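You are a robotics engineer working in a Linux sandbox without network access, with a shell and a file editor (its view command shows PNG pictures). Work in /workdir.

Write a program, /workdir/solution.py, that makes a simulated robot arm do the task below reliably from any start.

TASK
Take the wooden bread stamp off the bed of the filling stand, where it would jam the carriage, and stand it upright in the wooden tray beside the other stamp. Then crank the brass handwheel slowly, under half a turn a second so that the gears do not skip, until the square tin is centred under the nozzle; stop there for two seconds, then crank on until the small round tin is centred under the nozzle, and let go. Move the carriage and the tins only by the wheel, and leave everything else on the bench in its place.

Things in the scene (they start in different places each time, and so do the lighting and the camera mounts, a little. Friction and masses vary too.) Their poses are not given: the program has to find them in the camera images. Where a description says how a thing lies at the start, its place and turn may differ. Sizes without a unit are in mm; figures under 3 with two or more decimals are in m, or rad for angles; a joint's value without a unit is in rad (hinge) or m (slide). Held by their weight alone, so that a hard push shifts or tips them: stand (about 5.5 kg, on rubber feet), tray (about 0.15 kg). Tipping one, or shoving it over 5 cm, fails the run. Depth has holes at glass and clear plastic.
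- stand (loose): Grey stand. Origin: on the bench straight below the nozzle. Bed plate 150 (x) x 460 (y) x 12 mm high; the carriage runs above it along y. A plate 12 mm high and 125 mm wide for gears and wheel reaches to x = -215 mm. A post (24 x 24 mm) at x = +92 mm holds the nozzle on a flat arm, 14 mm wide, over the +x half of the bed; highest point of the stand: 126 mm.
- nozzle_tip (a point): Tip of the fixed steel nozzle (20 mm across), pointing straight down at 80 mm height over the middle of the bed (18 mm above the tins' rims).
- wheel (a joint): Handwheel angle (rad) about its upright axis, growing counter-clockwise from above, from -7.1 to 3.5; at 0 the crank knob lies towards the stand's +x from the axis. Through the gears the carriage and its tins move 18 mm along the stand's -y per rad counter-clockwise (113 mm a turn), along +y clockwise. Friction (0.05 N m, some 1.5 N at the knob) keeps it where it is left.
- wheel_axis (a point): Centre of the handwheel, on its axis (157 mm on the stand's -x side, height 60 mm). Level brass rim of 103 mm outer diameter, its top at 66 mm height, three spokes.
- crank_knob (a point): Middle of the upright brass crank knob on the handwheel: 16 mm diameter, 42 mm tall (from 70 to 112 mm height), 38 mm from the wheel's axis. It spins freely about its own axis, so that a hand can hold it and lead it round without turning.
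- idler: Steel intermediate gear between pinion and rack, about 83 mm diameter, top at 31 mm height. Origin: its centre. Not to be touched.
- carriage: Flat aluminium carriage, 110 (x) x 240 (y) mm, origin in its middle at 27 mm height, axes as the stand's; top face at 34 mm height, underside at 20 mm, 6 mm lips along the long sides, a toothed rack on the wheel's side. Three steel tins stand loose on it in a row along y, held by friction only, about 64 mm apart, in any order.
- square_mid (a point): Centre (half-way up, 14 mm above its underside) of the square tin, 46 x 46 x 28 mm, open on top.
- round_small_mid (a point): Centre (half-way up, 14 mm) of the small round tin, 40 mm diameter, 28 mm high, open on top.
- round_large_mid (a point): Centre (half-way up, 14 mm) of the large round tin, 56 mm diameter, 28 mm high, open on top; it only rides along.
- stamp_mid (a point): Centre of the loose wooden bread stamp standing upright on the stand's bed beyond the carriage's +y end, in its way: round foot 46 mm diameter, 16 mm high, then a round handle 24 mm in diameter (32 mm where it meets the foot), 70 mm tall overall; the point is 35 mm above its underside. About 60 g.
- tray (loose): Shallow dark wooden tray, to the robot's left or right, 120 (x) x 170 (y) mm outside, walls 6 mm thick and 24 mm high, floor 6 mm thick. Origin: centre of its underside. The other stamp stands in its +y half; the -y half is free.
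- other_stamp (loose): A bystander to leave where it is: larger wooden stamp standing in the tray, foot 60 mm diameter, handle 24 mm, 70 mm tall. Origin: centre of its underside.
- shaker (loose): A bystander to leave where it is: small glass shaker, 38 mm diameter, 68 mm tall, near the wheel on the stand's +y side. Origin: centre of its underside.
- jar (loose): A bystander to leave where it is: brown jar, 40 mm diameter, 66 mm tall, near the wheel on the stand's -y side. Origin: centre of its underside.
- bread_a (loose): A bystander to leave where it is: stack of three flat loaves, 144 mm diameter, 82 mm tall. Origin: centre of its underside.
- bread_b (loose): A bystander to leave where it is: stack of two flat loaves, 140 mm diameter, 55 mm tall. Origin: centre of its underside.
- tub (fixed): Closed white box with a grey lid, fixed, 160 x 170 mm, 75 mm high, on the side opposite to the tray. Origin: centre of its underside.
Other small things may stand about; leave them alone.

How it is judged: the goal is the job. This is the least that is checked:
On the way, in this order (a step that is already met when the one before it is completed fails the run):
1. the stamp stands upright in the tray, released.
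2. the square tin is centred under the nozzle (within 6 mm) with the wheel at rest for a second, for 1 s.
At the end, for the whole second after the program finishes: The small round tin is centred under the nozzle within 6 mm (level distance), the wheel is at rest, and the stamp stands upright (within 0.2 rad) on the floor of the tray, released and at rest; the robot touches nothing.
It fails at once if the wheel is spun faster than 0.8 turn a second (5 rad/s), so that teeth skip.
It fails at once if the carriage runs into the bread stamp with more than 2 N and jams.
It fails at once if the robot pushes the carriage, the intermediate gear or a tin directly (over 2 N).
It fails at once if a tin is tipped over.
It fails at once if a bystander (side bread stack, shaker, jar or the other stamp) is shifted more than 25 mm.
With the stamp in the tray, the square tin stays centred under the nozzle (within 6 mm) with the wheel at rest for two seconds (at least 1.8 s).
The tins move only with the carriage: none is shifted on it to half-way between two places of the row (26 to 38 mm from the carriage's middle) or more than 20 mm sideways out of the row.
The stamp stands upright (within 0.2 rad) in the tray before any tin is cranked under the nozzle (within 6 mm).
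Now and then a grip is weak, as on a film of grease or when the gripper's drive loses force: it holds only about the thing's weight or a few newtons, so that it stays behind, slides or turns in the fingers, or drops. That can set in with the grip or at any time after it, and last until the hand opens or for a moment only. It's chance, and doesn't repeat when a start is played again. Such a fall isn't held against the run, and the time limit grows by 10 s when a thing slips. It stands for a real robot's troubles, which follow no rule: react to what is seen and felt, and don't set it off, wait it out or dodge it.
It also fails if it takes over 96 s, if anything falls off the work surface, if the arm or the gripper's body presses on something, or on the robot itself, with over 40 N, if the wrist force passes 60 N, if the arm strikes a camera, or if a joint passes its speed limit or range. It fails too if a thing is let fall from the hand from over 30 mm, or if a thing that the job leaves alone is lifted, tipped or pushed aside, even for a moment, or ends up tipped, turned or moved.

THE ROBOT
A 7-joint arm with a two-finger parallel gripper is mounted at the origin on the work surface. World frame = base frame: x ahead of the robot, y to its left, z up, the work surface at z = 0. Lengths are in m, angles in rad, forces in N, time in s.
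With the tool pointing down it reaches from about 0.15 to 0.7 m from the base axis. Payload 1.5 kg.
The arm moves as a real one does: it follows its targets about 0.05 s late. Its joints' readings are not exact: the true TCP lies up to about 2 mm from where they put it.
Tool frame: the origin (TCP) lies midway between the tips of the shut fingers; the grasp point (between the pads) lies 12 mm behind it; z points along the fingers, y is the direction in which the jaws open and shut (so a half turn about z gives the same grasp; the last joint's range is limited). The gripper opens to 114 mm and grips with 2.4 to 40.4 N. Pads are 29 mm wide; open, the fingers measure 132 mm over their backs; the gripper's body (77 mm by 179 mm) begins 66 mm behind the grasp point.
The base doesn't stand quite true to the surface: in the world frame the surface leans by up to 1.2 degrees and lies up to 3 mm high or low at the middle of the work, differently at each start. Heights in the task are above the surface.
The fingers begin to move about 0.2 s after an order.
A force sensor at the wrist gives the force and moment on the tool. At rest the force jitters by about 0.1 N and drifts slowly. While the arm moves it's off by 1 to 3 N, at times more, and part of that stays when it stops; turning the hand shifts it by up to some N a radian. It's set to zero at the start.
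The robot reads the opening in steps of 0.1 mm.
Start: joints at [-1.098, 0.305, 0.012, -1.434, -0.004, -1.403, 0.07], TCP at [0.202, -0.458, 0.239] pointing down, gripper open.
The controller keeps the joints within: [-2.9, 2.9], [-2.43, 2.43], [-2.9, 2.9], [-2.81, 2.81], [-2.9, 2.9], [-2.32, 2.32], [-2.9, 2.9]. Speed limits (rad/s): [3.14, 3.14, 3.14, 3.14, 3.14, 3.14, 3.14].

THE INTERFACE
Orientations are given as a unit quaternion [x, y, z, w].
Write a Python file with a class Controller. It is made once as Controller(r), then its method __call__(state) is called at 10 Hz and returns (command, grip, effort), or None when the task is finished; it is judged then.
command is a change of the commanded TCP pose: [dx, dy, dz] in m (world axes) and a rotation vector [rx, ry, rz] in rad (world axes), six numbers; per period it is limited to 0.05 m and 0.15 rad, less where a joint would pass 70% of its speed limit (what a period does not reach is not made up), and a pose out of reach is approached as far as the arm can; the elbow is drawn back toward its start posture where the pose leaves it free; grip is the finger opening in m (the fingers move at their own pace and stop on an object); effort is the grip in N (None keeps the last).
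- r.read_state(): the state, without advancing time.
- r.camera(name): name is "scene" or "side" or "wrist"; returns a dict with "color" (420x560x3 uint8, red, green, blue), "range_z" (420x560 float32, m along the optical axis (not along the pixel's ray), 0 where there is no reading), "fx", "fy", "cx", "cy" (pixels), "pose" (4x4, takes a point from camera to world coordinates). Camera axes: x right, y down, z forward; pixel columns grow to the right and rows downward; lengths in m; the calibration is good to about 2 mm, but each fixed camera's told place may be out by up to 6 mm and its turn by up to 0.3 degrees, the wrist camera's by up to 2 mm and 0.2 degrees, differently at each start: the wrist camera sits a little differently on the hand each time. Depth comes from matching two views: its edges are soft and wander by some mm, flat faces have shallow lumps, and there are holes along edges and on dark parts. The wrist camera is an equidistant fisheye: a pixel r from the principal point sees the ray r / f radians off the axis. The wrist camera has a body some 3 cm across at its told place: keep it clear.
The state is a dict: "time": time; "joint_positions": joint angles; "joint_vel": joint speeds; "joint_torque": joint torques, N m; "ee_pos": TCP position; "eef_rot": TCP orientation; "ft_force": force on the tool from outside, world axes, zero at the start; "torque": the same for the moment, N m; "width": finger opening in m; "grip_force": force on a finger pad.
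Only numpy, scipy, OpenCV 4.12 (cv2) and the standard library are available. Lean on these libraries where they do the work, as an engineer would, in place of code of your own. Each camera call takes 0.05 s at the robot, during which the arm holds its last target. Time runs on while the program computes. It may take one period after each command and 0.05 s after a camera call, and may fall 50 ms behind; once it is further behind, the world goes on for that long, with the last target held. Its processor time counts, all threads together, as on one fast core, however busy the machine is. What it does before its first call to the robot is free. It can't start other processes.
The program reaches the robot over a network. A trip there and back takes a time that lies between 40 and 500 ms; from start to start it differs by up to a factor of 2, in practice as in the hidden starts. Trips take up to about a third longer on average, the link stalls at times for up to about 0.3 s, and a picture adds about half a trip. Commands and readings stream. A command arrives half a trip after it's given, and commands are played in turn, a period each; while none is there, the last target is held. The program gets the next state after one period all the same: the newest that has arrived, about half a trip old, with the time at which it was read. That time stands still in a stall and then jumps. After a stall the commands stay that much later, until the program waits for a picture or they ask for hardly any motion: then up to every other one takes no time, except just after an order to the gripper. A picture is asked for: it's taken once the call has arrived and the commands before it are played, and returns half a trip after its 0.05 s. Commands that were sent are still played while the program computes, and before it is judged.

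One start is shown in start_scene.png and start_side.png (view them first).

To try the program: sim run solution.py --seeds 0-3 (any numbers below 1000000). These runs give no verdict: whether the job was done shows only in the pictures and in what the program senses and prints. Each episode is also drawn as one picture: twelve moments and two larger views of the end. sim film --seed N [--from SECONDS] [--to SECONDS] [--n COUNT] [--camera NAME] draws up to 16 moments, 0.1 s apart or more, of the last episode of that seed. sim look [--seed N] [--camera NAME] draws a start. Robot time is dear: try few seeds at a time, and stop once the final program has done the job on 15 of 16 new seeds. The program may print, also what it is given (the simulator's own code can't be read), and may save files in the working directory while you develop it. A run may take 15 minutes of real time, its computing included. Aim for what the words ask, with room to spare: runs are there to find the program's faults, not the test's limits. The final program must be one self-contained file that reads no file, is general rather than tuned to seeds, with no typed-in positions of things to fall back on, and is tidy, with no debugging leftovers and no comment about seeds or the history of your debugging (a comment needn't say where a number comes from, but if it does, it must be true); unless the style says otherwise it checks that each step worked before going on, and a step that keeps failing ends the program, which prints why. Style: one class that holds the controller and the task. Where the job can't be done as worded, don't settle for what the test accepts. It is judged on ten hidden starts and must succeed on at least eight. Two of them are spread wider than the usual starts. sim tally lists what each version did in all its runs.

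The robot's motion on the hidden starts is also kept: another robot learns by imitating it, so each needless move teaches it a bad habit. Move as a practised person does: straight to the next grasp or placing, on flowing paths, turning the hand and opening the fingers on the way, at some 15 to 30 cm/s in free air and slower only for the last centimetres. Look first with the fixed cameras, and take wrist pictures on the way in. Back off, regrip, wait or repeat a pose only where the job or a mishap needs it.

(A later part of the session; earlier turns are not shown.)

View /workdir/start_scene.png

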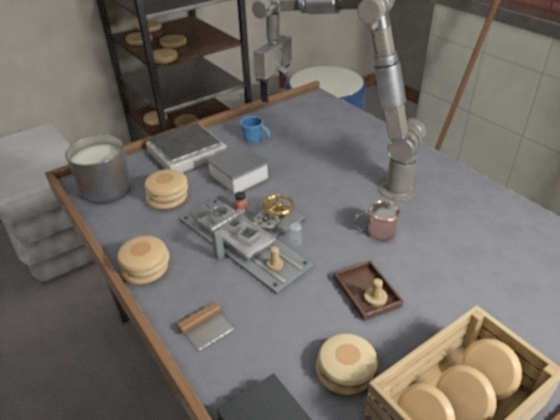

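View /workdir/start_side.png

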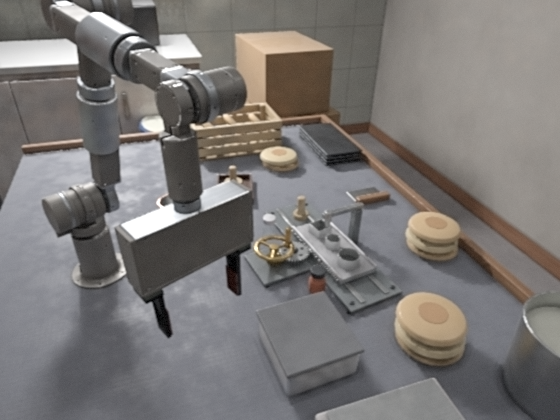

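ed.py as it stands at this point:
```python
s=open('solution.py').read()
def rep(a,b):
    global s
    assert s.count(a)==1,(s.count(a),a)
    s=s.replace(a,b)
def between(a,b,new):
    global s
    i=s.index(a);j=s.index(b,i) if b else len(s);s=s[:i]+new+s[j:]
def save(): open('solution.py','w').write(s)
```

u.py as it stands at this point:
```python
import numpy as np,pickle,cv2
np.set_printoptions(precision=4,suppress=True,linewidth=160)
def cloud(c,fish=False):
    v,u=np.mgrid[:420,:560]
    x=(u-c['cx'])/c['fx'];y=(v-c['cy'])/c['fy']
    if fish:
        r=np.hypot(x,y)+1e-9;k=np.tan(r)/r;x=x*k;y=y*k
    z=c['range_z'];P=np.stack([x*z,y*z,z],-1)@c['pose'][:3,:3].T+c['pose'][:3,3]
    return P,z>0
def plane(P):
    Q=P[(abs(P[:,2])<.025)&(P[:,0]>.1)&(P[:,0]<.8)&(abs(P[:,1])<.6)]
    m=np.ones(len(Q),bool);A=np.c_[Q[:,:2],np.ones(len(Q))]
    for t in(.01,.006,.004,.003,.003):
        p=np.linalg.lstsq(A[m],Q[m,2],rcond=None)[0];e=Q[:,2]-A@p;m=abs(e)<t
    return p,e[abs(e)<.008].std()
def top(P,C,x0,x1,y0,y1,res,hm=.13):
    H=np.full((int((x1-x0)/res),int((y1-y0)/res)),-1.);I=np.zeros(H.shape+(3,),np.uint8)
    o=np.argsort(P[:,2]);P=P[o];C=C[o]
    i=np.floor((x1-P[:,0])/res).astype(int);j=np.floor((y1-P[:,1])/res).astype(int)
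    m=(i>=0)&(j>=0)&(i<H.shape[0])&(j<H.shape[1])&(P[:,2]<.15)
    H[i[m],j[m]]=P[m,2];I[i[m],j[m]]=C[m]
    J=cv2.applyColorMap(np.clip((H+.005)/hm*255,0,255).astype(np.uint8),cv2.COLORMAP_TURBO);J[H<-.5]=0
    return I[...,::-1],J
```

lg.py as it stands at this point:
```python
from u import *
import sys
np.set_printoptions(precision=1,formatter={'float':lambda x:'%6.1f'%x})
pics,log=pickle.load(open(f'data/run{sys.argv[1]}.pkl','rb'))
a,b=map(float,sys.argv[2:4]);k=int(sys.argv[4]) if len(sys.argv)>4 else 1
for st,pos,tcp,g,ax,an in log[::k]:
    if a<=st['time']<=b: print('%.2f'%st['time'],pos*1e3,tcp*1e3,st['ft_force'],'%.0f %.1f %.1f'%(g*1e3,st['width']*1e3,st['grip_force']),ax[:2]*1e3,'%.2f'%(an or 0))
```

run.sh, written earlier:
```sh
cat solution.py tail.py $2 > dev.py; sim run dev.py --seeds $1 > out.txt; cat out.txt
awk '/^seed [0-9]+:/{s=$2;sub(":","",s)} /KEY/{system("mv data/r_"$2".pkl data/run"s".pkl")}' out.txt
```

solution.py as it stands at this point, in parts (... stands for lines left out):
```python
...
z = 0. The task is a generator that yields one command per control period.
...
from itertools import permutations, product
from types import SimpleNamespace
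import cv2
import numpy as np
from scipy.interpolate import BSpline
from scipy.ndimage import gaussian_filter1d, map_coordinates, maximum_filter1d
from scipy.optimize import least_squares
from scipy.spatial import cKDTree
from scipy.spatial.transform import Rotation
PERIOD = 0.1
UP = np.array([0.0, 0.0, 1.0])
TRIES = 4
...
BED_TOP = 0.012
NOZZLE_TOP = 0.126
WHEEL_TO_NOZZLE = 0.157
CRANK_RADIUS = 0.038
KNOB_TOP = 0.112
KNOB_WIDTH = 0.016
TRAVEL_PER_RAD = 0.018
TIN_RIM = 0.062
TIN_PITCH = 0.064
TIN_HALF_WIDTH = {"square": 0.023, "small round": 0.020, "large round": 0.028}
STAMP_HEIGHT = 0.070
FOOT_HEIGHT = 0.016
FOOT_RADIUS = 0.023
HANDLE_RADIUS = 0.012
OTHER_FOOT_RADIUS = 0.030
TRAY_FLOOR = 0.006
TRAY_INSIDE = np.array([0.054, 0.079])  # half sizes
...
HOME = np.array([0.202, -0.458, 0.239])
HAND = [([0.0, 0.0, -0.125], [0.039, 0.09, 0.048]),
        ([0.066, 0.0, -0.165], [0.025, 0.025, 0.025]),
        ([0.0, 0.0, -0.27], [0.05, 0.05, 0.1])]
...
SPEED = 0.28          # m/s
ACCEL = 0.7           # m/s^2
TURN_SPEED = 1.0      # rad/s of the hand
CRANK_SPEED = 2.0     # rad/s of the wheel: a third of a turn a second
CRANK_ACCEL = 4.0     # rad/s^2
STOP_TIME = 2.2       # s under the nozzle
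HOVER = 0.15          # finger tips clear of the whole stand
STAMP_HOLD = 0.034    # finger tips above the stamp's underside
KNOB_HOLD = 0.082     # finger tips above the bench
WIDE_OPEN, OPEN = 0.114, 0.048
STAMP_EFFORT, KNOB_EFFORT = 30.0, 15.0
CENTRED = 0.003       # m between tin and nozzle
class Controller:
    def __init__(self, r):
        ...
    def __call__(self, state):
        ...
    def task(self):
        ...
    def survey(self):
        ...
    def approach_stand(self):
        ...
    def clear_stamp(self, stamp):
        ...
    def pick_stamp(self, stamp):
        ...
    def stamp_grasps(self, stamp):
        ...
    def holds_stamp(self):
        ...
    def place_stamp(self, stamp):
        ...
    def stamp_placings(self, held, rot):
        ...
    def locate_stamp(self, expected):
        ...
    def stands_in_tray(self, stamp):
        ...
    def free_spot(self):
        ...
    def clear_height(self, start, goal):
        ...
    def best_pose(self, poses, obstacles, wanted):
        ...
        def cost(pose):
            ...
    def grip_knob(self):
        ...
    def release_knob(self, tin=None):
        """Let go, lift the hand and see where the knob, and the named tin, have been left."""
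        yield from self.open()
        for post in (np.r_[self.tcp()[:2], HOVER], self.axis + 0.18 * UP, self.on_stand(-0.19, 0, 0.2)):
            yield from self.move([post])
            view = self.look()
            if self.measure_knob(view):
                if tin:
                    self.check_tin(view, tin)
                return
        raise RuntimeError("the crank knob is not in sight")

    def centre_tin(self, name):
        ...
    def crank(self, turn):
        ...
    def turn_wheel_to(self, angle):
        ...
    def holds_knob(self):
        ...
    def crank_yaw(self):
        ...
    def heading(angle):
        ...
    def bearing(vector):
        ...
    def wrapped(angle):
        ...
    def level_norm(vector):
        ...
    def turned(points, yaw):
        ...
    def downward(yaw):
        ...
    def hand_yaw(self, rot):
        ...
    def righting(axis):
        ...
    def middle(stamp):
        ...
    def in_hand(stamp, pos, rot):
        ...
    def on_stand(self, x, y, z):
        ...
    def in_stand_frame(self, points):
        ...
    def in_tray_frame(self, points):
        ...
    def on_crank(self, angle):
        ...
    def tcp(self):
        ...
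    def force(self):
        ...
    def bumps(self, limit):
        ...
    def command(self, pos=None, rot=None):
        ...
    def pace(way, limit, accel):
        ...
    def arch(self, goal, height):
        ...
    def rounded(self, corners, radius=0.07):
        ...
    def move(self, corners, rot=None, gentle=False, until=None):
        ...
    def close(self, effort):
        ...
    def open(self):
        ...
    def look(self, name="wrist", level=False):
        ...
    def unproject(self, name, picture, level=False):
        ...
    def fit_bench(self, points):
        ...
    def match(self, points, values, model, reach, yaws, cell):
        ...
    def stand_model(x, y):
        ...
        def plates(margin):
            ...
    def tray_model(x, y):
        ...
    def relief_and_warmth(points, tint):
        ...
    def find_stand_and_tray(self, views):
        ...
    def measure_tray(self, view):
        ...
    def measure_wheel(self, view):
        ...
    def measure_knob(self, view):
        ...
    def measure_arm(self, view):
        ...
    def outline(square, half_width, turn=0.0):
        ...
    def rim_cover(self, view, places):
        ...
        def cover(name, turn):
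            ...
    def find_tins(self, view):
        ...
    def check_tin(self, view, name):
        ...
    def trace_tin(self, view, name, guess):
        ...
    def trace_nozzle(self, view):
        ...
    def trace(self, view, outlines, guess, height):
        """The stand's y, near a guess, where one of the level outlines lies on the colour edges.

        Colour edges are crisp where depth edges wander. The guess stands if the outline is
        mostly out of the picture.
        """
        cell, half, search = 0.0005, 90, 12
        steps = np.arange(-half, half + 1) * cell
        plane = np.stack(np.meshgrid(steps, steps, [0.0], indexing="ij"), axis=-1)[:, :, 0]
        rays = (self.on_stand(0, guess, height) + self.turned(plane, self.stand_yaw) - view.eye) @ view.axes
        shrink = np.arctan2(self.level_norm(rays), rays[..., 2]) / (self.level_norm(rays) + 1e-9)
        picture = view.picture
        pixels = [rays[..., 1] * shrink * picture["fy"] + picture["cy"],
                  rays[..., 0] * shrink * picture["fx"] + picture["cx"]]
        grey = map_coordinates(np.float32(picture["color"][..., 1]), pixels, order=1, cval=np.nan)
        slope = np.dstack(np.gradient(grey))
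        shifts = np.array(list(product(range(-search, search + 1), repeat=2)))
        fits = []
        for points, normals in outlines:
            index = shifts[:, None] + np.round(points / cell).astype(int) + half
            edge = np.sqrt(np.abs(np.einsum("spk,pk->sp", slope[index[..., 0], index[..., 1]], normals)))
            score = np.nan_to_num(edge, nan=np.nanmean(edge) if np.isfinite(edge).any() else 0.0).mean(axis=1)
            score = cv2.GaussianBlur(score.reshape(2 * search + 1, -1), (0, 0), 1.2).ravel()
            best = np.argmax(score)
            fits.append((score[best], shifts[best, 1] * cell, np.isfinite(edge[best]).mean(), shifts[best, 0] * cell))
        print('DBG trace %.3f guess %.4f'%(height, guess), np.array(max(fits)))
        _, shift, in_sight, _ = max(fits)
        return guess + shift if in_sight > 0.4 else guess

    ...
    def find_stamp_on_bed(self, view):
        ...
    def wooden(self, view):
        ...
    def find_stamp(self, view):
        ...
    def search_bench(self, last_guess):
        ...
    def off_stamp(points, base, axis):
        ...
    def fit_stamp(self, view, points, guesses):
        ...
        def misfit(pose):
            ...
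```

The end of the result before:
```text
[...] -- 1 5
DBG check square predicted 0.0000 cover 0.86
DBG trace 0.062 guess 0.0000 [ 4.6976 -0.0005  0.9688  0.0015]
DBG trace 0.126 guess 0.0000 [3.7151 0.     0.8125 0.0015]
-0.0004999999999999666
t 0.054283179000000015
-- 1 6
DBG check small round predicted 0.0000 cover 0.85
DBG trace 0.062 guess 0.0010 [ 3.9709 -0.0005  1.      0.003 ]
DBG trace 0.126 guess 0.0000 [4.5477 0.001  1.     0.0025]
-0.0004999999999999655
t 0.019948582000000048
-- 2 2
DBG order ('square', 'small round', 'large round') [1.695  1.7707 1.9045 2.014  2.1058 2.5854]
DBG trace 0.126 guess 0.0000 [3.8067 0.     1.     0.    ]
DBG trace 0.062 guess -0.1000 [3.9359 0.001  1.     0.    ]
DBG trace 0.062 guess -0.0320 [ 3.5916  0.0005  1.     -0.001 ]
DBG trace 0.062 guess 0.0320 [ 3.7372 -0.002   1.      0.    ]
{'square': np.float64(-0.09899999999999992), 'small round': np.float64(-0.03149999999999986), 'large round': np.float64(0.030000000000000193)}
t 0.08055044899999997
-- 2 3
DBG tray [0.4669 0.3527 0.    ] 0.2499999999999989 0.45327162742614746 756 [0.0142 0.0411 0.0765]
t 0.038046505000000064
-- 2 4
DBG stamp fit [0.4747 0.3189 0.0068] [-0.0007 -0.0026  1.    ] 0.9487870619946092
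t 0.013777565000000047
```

```bash
cd /workdir; python3 - <<'E'
from ed import *
rep("in_sight > 0.4","in_sight > 0.22")
rep('''have been left."""
        yield from self.open()''','''have been left."""
        if self.state["width"] > KNOB_WIDTH / 2:  # shut fingers would push the knob as they open
            yield from self.open()''')
save()
E
bash run.sh 3-9 | grep -vE "DBG (trace|nozzle|knob|pose|survey|look)|KEY"
```

```text
seed 3: ran (25.09 s, 0.67 s of it while the program computed)
  peaks (forces smoothed over 0.04 s; joint_speed as a share of its limit): {'wrist_N': 19.22, 'joint_speed': 0.6}
  printed:
    DBG order ('large round', 'small round', 'square') [1.6585 1.7459 1.9432 1.9622 1.9982 2.6321]
    DBG stamp fit [0.6013 0.0997 0.0121] [0.0144 0.0073 0.9999] 0.9512893982808023
    DBG tray [0.3485 0.2811 0.    ] 0.049999999999999045 0.3582268953323364 624 [-0.0103  0.0403  0.0739]
    DBG stamp fit [0.3534 0.2445 0.1038] [-0.0246 -0.0086  0.9997] 0.9739583333333334
    DBG inhand namespace(base=array([ 0.0021, -0.0009,  0.033 ]), axis=array([-0.0235,  0.0005, -0.9997]))
    DBG stamp fit [0.348  0.246  0.0046] [-0.0099 -0.007   0.9999] 0.9452054794520548
    DBG check square predicted -0.0000 cover 0.91
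    The square tin is -1.5 mm from the nozzle.
    DBG check small round predicted 0.0000 cover 0.96
    The small round tin is +0.5 mm from the nozzle.
    DBG check small round predicted 0.0006 cover 0.83
    Done: let go with the tin +0.6 mm off.
seed 4: ran (27.09 s, 0.66 s of it while the program computed)
  peaks (forces smoothed over 0.04 s; joint_speed as a share of its limit): {'wrist_N': 9.05, 'joint_speed': 0.58}
  printed:
    DBG order ('square', 'large round', 'small round') [1.6651 1.7108 1.8694 1.9244 2.1755 2.6105]
    DBG stamp fit [0.5736 0.2679 0.0119] [0.0011 0.0345 0.9994] 0.927536231884058
    DBG tray [0.3261 0.3799 0.    ] -9.43689570931383e-16 0.330227255821228 725 [0.007  0.0417 0.0751]
    DBG stamp fit [0.3217 0.3475 0.1068] [-0.0121 -0.0253  0.9996] 0.9523809523809523
    DBG inhand namespace(base=array([ 0.0026, -0.0014,  0.0315]), axis=array([-0.0251,  0.0116, -0.9996]))
    DBG stamp fit [0.3256 0.3457 0.0055] [-0.0071 -0.0084  0.9999] 0.9654255319148937
    DBG check square predicted -0.0000 cover 0.91
    The square tin is -1.5 mm from the nozzle.
    DBG check small round predicted 0.0000 cover 0.97
    The small round tin is +2.0 mm from the nozzle.
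    DBG check small round predicted 0.0022 cover 0.88
    Done: let go with the tin +1.2 mm off.
seed 5: ran (27.28 s, 0.71 s of it while the program computed)
  peaks (forces smoothed over 0.04 s; joint_speed as a share of its limit): {'wrist_N': 10.76, 'joint_speed': 0.42}
  printed:
    DBG order ('square', 'large round', 'small round') [1.6575 1.6781 1.8585 1.9635 2.106  2.6165]
    DBG stamp fit [0.6357 0.3006 0.0118] [ 0.013  -0.0257  0.9996] 0.9112271540469974
    DBG tray [0.4086 0.3793 0.    ] -0.15000000000000085 0.38329315185546875 633 [-0.0107  0.0408  0.0752]
    DBG stamp fit [0.4075 0.3404 0.1053] [-0.0268 -0.0027  0.9996] 0.9305912596401028
    DBG inhand namespace(base=array([ 0.0027, -0.0004,  0.0317]), axis=array([-0.0196, -0.0014, -0.9998]))
    DBG stamp fit [0.4025 0.3457 0.0057] [-0.0134  0.0026  0.9999] 0.967741935483871
    DBG check square predicted -0.0000 cover 0.82
    The square tin is -2.0 mm from the nozzle.
    DBG check small round predicted 0.0000 cover 0.95
    The small round tin is +0.5 mm from the nozzle.
    DBG check small round predicted -0.0007 cover 0.83
    Done: let go with the tin -0.2 mm off.
seed 6: ran (28.42 s, 0.68 s of it while the program computed)
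  peaks (forces smoothed over 0.04 s; joint_speed as a share of its limit): {'wrist_N': 12.67, 'joint_speed': 0.4}
  printed:
    DBG order ('square', 'large round', 'small round') [1.6577 1.7657 1.9295 2.0311 2.1224 2.6929]
    DBG stamp fit [0.6837 0.0855 0.012 ] [0.0024 0.0033 1.    ] 0.9233038348082596
    DBG tray [0.38   0.3485 0.    ] 0.049999999999999045 0.3826380968093872 542 [-0.0008  0.0387  0.0741]
    DBG stamp fit [0.3987 0.3148 0.1071] [-0.0266 -0.0083  0.9996] 0.983957219251337
    DBG inhand namespace(base=array([ 0.0046, -0.0003,  0.0319]), axis=array([-0.0187,  0.0026, -0.9998]))
    DBG stamp fit [0.3802 0.313  0.0044] [-0.005   0.0014  1.    ] 0.9504132231404959
    DBG check square predicted 0.0000 cover 0.94
    The square tin is -2.0 mm from the nozzle.
    DBG check small round predicted -0.0000 cover 0.98
    The small round tin is +5.0 mm from the nozzle.
    DBG check small round predicted -0.0000 cover 0.97
    The small round tin is -2.5 mm from the nozzle.
    DBG check small round predicted -0.0034 cover 0.84
    Done: let go with the tin -2.4 mm off.
seed 7: ran (27.7 s, 0.68 s of it while the program computed)
  peaks (forces smoothed over 0.04 s; joint_speed as a share of its limit): {'wrist_N': 12.83, 'joint_speed': 0.44}
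  printed:
    DBG order ('square', 'small round', 'large round') [1.6461 1.766  1.8422 2.032  2.0939 2.5932]
    DBG stamp fit [0.5344 0.3021 0.0123] [0.0112 0.0078 0.9999] 0.945619335347432
    DBG tray [0.2941 0.3245 0.    ] 0.2499999999999989 0.3688873052597046 592 [-0.0122  0.0379  0.0752]
    DBG stamp fit [0.3005 0.2965 0.1052] [-0.0101 -0.0106  0.9999] 0.9797979797979798
    DBG inhand namespace(base=array([ 0.0032, -0.0021,  0.0318]), axis=array([-0.0141,  0.0064, -0.9999]))
    DBG stamp fit [0.3024 0.2893 0.0057] [-0.0036 -0.0087  1.    ] 0.9549295774647887
    DBG check square predicted 0.0000 cover 0.86
    The square tin is -2.5 mm from the nozzle.
    DBG check small round predicted 0.0000 cover 0.97
    The small round tin is +3.5 mm from the nozzle.
    DBG check small round predicted 0.0000 cover 0.98
    The small round tin is +1.0 mm from the nozzle.
    DBG check small round predicted 0.0008 cover 0.86
    Done: let go with the tin -2.2 mm off.
seed 8: ran (23.84 s, 0.64 s of it while the program computed)
  peaks (forces smoothed over 0.04 s; joint_speed as a share of its limit): {'wrist_N': 7.11, 'joint_speed': 0.38}
  printed:
    DBG order ('large round', 'square', 'small round') [1.4957 1.7995 1.8327 1.8913 2.0333 2.6068]
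    DBG stamp fit [0.505  0.1555 0.0121] [-0.0071  0.0159  0.9998] 0.9406528189910979
    DBG tray [0.4341 0.3649 0.    ] -0.05000000000000088 0.42582082748413086 756 [-0.008   0.0369  0.0765]
    DBG stamp fit [0.4376 0.3361 0.1073] [-0.0152 -0.0251  0.9996] 0.9553805774278216
    DBG inhand namespace(base=array([ 0.0035, -0.002 ,  0.0314]), axis=array([-0.0249,  0.0122, -0.9996]))
    DBG stamp fit [0.4315 0.3292 0.0069] [-0.003  -0.0083  1.    ] 0.9758064516129032
    DBG check square predicted -0.0000 cover 0.85
    The square tin is +2.5 mm from the nozzle.
    DBG check small round predicted 0.0000 cover 0.99
    The small round tin is -2.0 mm from the nozzle.
    DBG check small round predicted -0.0025 cover 0.95
    Done: let go with the tin -0.5 mm off.
seed 9: ran (26.78 s, 0.71 s of it while the program computed)
  peaks (forces smoothed over 0.04 s; joint_speed as a share of its limit): {'wrist_N': 18.51, 'joint_speed': 0.51}
  printed:
    DBG order ('small round', 'square', 'large round') [1.6841 1.73   1.8987 1.9614 2.086  2.6064]
    DBG stamp fit [0.5862 0.1772 0.012 ] [0.0151 0.0123 0.9998] 0.9333333333333333
    DBG tray [ 0.432  -0.3379  0.    ] 0.2499999999999989 0.3803812265396118 88 [0.0009 0.0402 0.    ]
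    DBG stamp fit [ 0.4446 -0.3683  0.1032] [0.0041 0.0099 0.9999] 0.772609819121447
    DBG inhand namespace(base=array([-0.0001, -0.0002,  0.0335]), axis=array([-0.0018, -0.006 , -1.    ]))
    DBG stamp fit [ 0.44   -0.3713  0.0051] [-0.0143  0.0069  0.9999] 0.9291784702549575
    DBG check square predicted 0.0000 cover 0.89
    The square tin is +3.0 mm from the nozzle.
    DBG check square predicted -0.0000 cover 0.91
    The square tin is +0.5 mm from the nozzle.
    DBG check small round predicted 0.0000 cover 0.92
    The small round tin is -3.5 mm from the nozzle.
    DBG check small round predicted -0.0000 cover 0.87
    The small round tin is +0.5 mm from the nozzle.
    DBG check small round predicted 0.0006 cover 0.79
    Done: let go with the tin +1.1 mm off.
seed 3 drawn, picture: /workdir/pics/film_21_3.png
seed 4 drawn, picture: /workdir/pics/film_21_4.png
seed 5 drawn, picture: /workdir/pics/film_21_5.png
seed 6 drawn, picture: /workdir/pics/film_21_6.png
seed 7 drawn, picture: /workdir/pics/film_21_7.png
seed 8 drawn, picture: /workdir/pics/film_21_8.png
seed 9 drawn, picture: /workdir/pics/film_21_9.png
7 run
```

```bash
cd /workdir; cat > v5.py <<'E'
from u import *
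from solution import *
import sys,solution
solution.print=lambda *a:None
for s in sys.argv[1:]:
    pics,log=pickle.load(open(f'data/run{s}.pkl','rb'));d0=pics[4][3];print('seed',s,{k:round(v*1e3,1) for k,v in d0['tins'].items()})
    for k in range(6,len(pics)):
        c=Controller(None);c.__dict__.update(pics[k][3]);v=c.unproject('wrist',pics[k][1])
        pos=v.eye+v.axes@c.hand_in_eye[:3,3];Rm=v.axes@c.hand_in_eye[:3,:3];cmd=c.knob_angle
        top=v.points[(abs(v.points[:,2]-.112)<.004)&(v.tint[:,1]>.15)&(c.level_norm(v.points-pos)<.02)];kn=np.median(top,0)
        n=min(c.tins,key=lambda n:abs(c.tins[n]));c.check_tin(v,n);ax=c.axis;c.measure_wheel(v)
        f=lambda a:(d0['tins'][n]-.018*(cmd+c.wrapped(a-cmd)-d0['knob_angle']))*1e3
        print(' %-12s ang %5.2f seen %5.1f | by cmd %5.1f tcp %5.1f knob %5.1f knob/newaxis %5.1f'%(n,cmd,c.tins[n]*1e3,f(cmd),f(c.bearing(pos-ax)),f(c.bearing(kn-ax)),f(c.bearing(kn-c.axis))),'in hand',((kn-pos)@Rm*1e3).round(1),'dax',((c.axis-ax)*1e3).round(1)[:2],'give',((c.pos-ax-.038*c.heading(cmd))*1e3).round(1)[:2])
    F=np.array([l[0]['ft_force'] for l in log]);k=np.argmax(np.linalg.norm(F,axis=1));print(' peak',log[k][0]['time'],F[k],'weak',[(round(l[0]['time'],1),round(l[0]['grip_force'],1)) for l in log if l[3]==0 and 0<l[0]['grip_force']<12])
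E
python3 v5.py 3 4 5 6 7 8 9; python3 lg.py 3 8.3 11
```

```text
seed 3 {'large round': np.float64(-97.0), 'small round': np.float64(-32.5), 'square': np.float64(33.0)}
 square       ang  1.03 seen  -1.5 | by cmd   0.0 tcp  -0.5 knob  -0.7 knob/newaxis   0.2 in hand [ -0.3  -0.4 -30.2] dax [-2.3  0.2] give [ 0.4 -0.2]
 small round  ang -2.70 seen   0.5 | by cmd   1.5 tcp   1.6 knob   1.7 knob/newaxis   1.7 in hand [  0.1  -0.1 -30. ] dax [-2.4 -1.1] give [1.7 1.1]
 small round  ang -2.70 seen   0.0 | by cmd   1.5 tcp   1.7 knob   1.7 knob/newaxis   1.6 in hand [-0.3 -0.2 37.5] dax [-1.9 -0.7] give [ 0.  -1.5]
 peak 22.0333 [  4.5688   0.6282 -19.2156] weak []
seed 4 {'square': np.float64(-92.0), 'large round': np.float64(-28.5), 'small round': np.float64(36.5)}
 square       ang -4.44 seen  -1.5 | by cmd   0.0 tcp   0.2 knob   0.0 knob/newaxis   1.4 in hand [  0.7  -0.7 -30.3] dax [-2.8 -0.9] give [1.7 0.2]
 small round  ang  2.62 seen   2.0 | by cmd   1.5 tcp   2.5 knob   2.7 knob/newaxis   3.8 in hand [  0.9  -1.  -30.2] dax [-1.8 -1.7] give [ 2.7 -1.5]
 small round  ang  2.62 seen   1.0 | by cmd   1.5 tcp   0.5 knob   1.8 knob/newaxis   2.6 in hand [ 3.2 -0.9 37.3] dax [-1.4 -1.1] give [ 0.2 -1.3]
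 peak 21.1917 [ 2.2599  3.8671 -8.0337] weak [(6.5, 0.1)]
seed 5 {'square': np.float64(-97.0), 'large round': np.float64(-31.0), 'small round': np.float64(38.0)}
 square       ang -6.47 seen  -2.0 | by cmd   0.0 tcp  -1.6 knob  -2.3 knob/newaxis  -2.8 in hand [  1.6  -0.9 -29.7] dax [-0.1 -0.9] give [-0.5 -0.9]
 small round  ang  0.92 seen   0.5 | by cmd   2.0 tcp   1.6 knob   1.5 knob/newaxis   3.0 in hand [  1.7  -0.4 -29.4] dax [-1.8  2.8] give [-0.8  0. ]
 small round  ang  0.92 seen   0.0 | by cmd   2.0 tcp  -0.9 knob   0.6 knob/newaxis   0.6 in hand [ 3.8  1.9 37.3] dax [0.5 0.7] give [-4.6  3.4]
 peak 17.3333 [-6.1821  1.3453  9.1814] weak [(6.6, 0.6), (13.9, 1.3)]
seed 6 {'square': np.float64(-94.0), 'large round': np.float64(-37.0), 'small round': np.float64(33.5)}
 square       ang -4.39 seen  -2.0 | by cmd   0.0 tcp  -0.5 knob  -0.5 knob/newaxis   0.6 in hand [  0.2  -0.6 -29.4] dax [-2.2 -1. ] give [ 1.9 -0.1]
 small round  ang  2.58 seen   5.0 | by cmd   2.0 tcp   3.4 knob   3.7 knob/newaxis   4.7 in hand [  0.7  -0.4 -29.5] dax [-2.5 -0.8] give [ 2.4 -2.2]
 small round  ang  2.86 seen  -2.5 | by cmd  -3.0 tcp  -3.8 knob  -3.3 knob/newaxis  -2.3 in hand [  0.8  -0.8 -29.5] dax [-2.1 -1.4] give [ 2.8 -2.5]
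 small round  ang  2.86 seen  -2.5 | by cmd  -3.0 tcp  -5.1 knob  -3.8 knob/newaxis  -2.7 in hand [-1.  -6.1 38.2] dax [-1.9 -1.6] give [ 4.6 -5.5]
 peak 24.0167 [  4.257   -3.3029 -11.8475] weak []
seed 7 {'square': np.float64(-102.0), 'small round': np.float64(-34.0), 'large round': np.float64(30.5)}
 square       ang -5.77 seen  -2.5 | by cmd   0.0 tcp  -2.1 knob  -2.5 knob/newaxis  -3.7 in hand [  0.   -1.2 -30.3] dax [ 1.1 -2.6] give [ 1.  -0.9]
 small round  ang -2.13 seen   3.5 | by cmd   2.5 tcp   2.6 knob   3.2 knob/newaxis   3.2 in hand [  0.6  -1.1 -30.3] dax [-1.6 -2.4] give [ 2.1 -1.9]
 small round  ang -1.94 seen   1.0 | by cmd  -1.0 tcp  -1.3 knob  -0.6 knob/newaxis  -0.8 in hand [  0.6  -1.4 -30.3] dax [-1.3 -2.4] give [ 2.8 -0.6]
 small round  ang -1.94 seen  -2.0 | by cmd  -1.0 tcp  -3.4 knob  -1.1 knob/newaxis  -1.4 in hand [ 1.  -5.2 36.7] dax [-1.3 -1.9] give [ 5.1 -4.2]
 peak 22.8417 [  7.1578  -0.0213 -10.1606] weak []
seed 8 {'large round': np.float64(-97.5), 'square': np.float64(-35.5), 'small round': np.float64(34.5)}
 square       ang -0.92 seen   2.5 | by cmd   0.0 tcp   0.6 knob   1.0 knob/newaxis   0.6 in hand [ -0.1  -1.2 -30.5] dax [ 1.3 -3.3] give [0.5 0.2]
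 small round  ang  3.11 seen  -2.0 | by cmd  -2.5 tcp  -1.8 knob  -1.6 knob/newaxis  -0.2 in hand [  0.2  -1.  -30.2] dax [-1.7 -2.5] give [ 1.7 -1.2]
 small round  ang  3.11 seen  -0.5 | by cmd  -2.5 tcp  -4.0 knob  -2.5 knob/newaxis  -1.1 in hand [ 6.1  7.2 36.7] dax [-1.1 -2.8] give [-5.3 -2.9]
 peak 20.1167 [ 6.3426 -3.9292 -0.3106] weak [(6.3, 0.2)]
seed 9 {'small round': np.float64(-92.0), 'square': np.float64(-33.0), 'large round': np.float64(36.0)}
 square       ang -1.58 seen   3.0 | by cmd   0.0 tcp   0.4 knob  -0.0 knob/newaxis  -1.5 in hand [  0.7  -0.6 -29.8] dax [-3.2 -0.4] give [0.3 0.1]
 square       ang -1.42 seen   0.5 | by cmd  -3.0 tcp  -2.0 knob  -2.4 knob/newaxis  -3.6 in hand [  0.8  -0.4 -29.7] dax [-2.7 -0.4] give [0.3 0.1]
 small round  ang -4.67 seen  -3.5 | by cmd  -3.5 tcp  -3.9 knob  -3.5 knob/newaxis  -3.0 in hand [  1.1  -0.3 -29.6] dax [-0.9  1.8] give [ 0.3 -2.3]
 small round  ang -4.86 seen   0.5 | by cmd  -0.0 tcp  -0.0 knob   0.8 knob/newaxis   1.2 in hand [  1.9  -0.5 -29.6] dax [-0.4  1.7] give [ 0.3 -2.4]
 small round  ang -4.86 seen   1.0 | by cmd  -0.0 tcp   2.1 knob   0.2 knob/newaxis   0.8 in hand [-3.1  2.4 36.9] dax [-1.   0.9] give [ 4.3 -2.4]
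 peak 22.1 [  2.19    -2.7876 -18.1129] weak [(6.1, 0.2)]
8.36 [ 490.1  163.3  141.1] [ 516.6  148.6  143.6] [   0.7   -0.2   -0.4] 0 23.3 30.0 [ 466.0  -66.4] -0.81
8.47 [ 479.4  169.3  141.1] [ 505.1  155.2  143.6] [   0.5   -0.2   -0.3] 0 23.3 30.0 [ 466.0  -66.4] -0.81
8.57 [ 468.8  175.4  141.1] [ 494.5  161.3  143.7] [   1.0    0.0   -1.0] 0 23.3 30.0 [ 466.0  -66.4] -0.81
8.67 [ 458.1  181.4  141.1] [ 483.9  167.5  143.7] [  -0.3    0.0   -0.1] 0 23.3 30.0 [ 466.0  -66.4] -0.81
8.77 [ 447.4  187.4  141.1] [ 473.2  173.6  143.7] [  -0.7    0.7   -0.9] 0 23.3 30.0 [ 466.0  -66.4] -0.81
8.87 [ 436.8  193.5  141.1] [ 462.7  179.6  143.8] [  -1.0   -0.6   -1.1] 0 23.3 30.0 [ 466.0  -66.4] -0.81
8.97 [ 426.1  199.5  141.1] [ 452.2  185.5  143.8] [   1.3   -0.4   -1.6] 0 23.3 30.0 [ 466.0  -66.4] -0.81
9.05 [ 415.4  205.6  141.1] [ 443.3  190.6  143.9] [   0.5    0.8   -1.3] 0 23.3 30.0 [ 466.0  -66.4] -0.81
9.16 [ 404.8  211.6  141.1] [ 431.8  197.3  143.9] [   0.5   -0.1   -0.4] 0 23.3 30.0 [ 466.0  -66.4] -0.81
9.27 [ 394.1  217.7  141.1] [ 420.3  203.9  143.9] [  -0.6    0.2   -1.0] 0 23.3 30.0 [ 466.0  -66.4] -0.81
9.36 [ 383.4  223.7  141.1] [ 410.3  209.7  143.5] [  -0.7   -0.1   -0.1] 0 23.3 30.0 [ 466.0  -66.4] -0.81
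9.47 [ 372.8  229.8  140.9] [ 397.5  216.6  142.4] [  -0.1   -0.9   -0.1] 0 23.3 30.0 [ 466.0  -66.4] -0.81
9.57 [ 362.1  235.8  140.5] [ 385.8  223.5  141.6] [   0.2   -1.1    0.2] 0 23.3 30.0 [ 466.0  -66.4] -0.81
9.67 [ 354.7  240.0  138.4] [ 374.5  230.1  141.1] [  -0.1   -0.5   -0.3] 0 23.3 30.0 [ 466.0  -66.4] -0.81
9.77 [ 354.7  240.0  135.0] [ 363.7  235.7  140.5] [   0.1    0.1   -0.2] 0 23.3 30.0 [ 466.0  -66.4] -0.81
9.87 [ 354.3  240.4  132.1] [ 354.5  242.1  136.4] [  -0.2    0.1   -0.7] 0 23.3 30.0 [ 466.0  -66.4] -0.81
10.21 [ 353.2  241.3  123.5] [ 354.9  238.2  135.8] [  -0.5    0.2   -0.6] 0 23.3 30.0 [ 466.0  -66.4] -0.81
10.32 [ 351.3  242.9  109.2] [ 353.9  239.8  132.6] [  -0.7   -0.6   -0.2] 0 23.3 30.0 [ 466.0  -66.4] -0.81
10.43 [ 349.2  244.8   89.5] [ 353.8  242.2  123.8] [  -1.1   -0.7   -0.3] 0 23.3 30.0 [ 466.0  -66.4] -0.81
10.53 [ 348.7  245.2   71.9] [ 351.9  244.1  109.5] [  -0.8   -0.1    0.2] 0 23.3 30.0 [ 466.0  -66.4] -0.81
10.62 [ 348.7  245.2   59.6] [ 348.8  245.8   90.1] [  -0.7   -1.0   -2.7] 0 23.3 30.0 [ 466.0  -66.4] -0.81
10.72 [ 348.7  245.2   51.0] [ 346.9  247.2   72.2] [   0.7    0.1   -2.6] 0 23.3 30.0 [ 466.0  -66.4] -0.81
10.82 [ 348.7  245.2   45.1] [ 346.9  247.4   60.4] [  -0.5    0.6   -0.8] 0 23.3 30.0 [ 466.0  -66.4] -0.81
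10.93 [ 348.7  245.2   40.9] [ 348.1  246.7   50.7] [  -0.4   -0.0   -0.8] 0 23.3 30.0 [ 466.0  -66.4] -0.81
```

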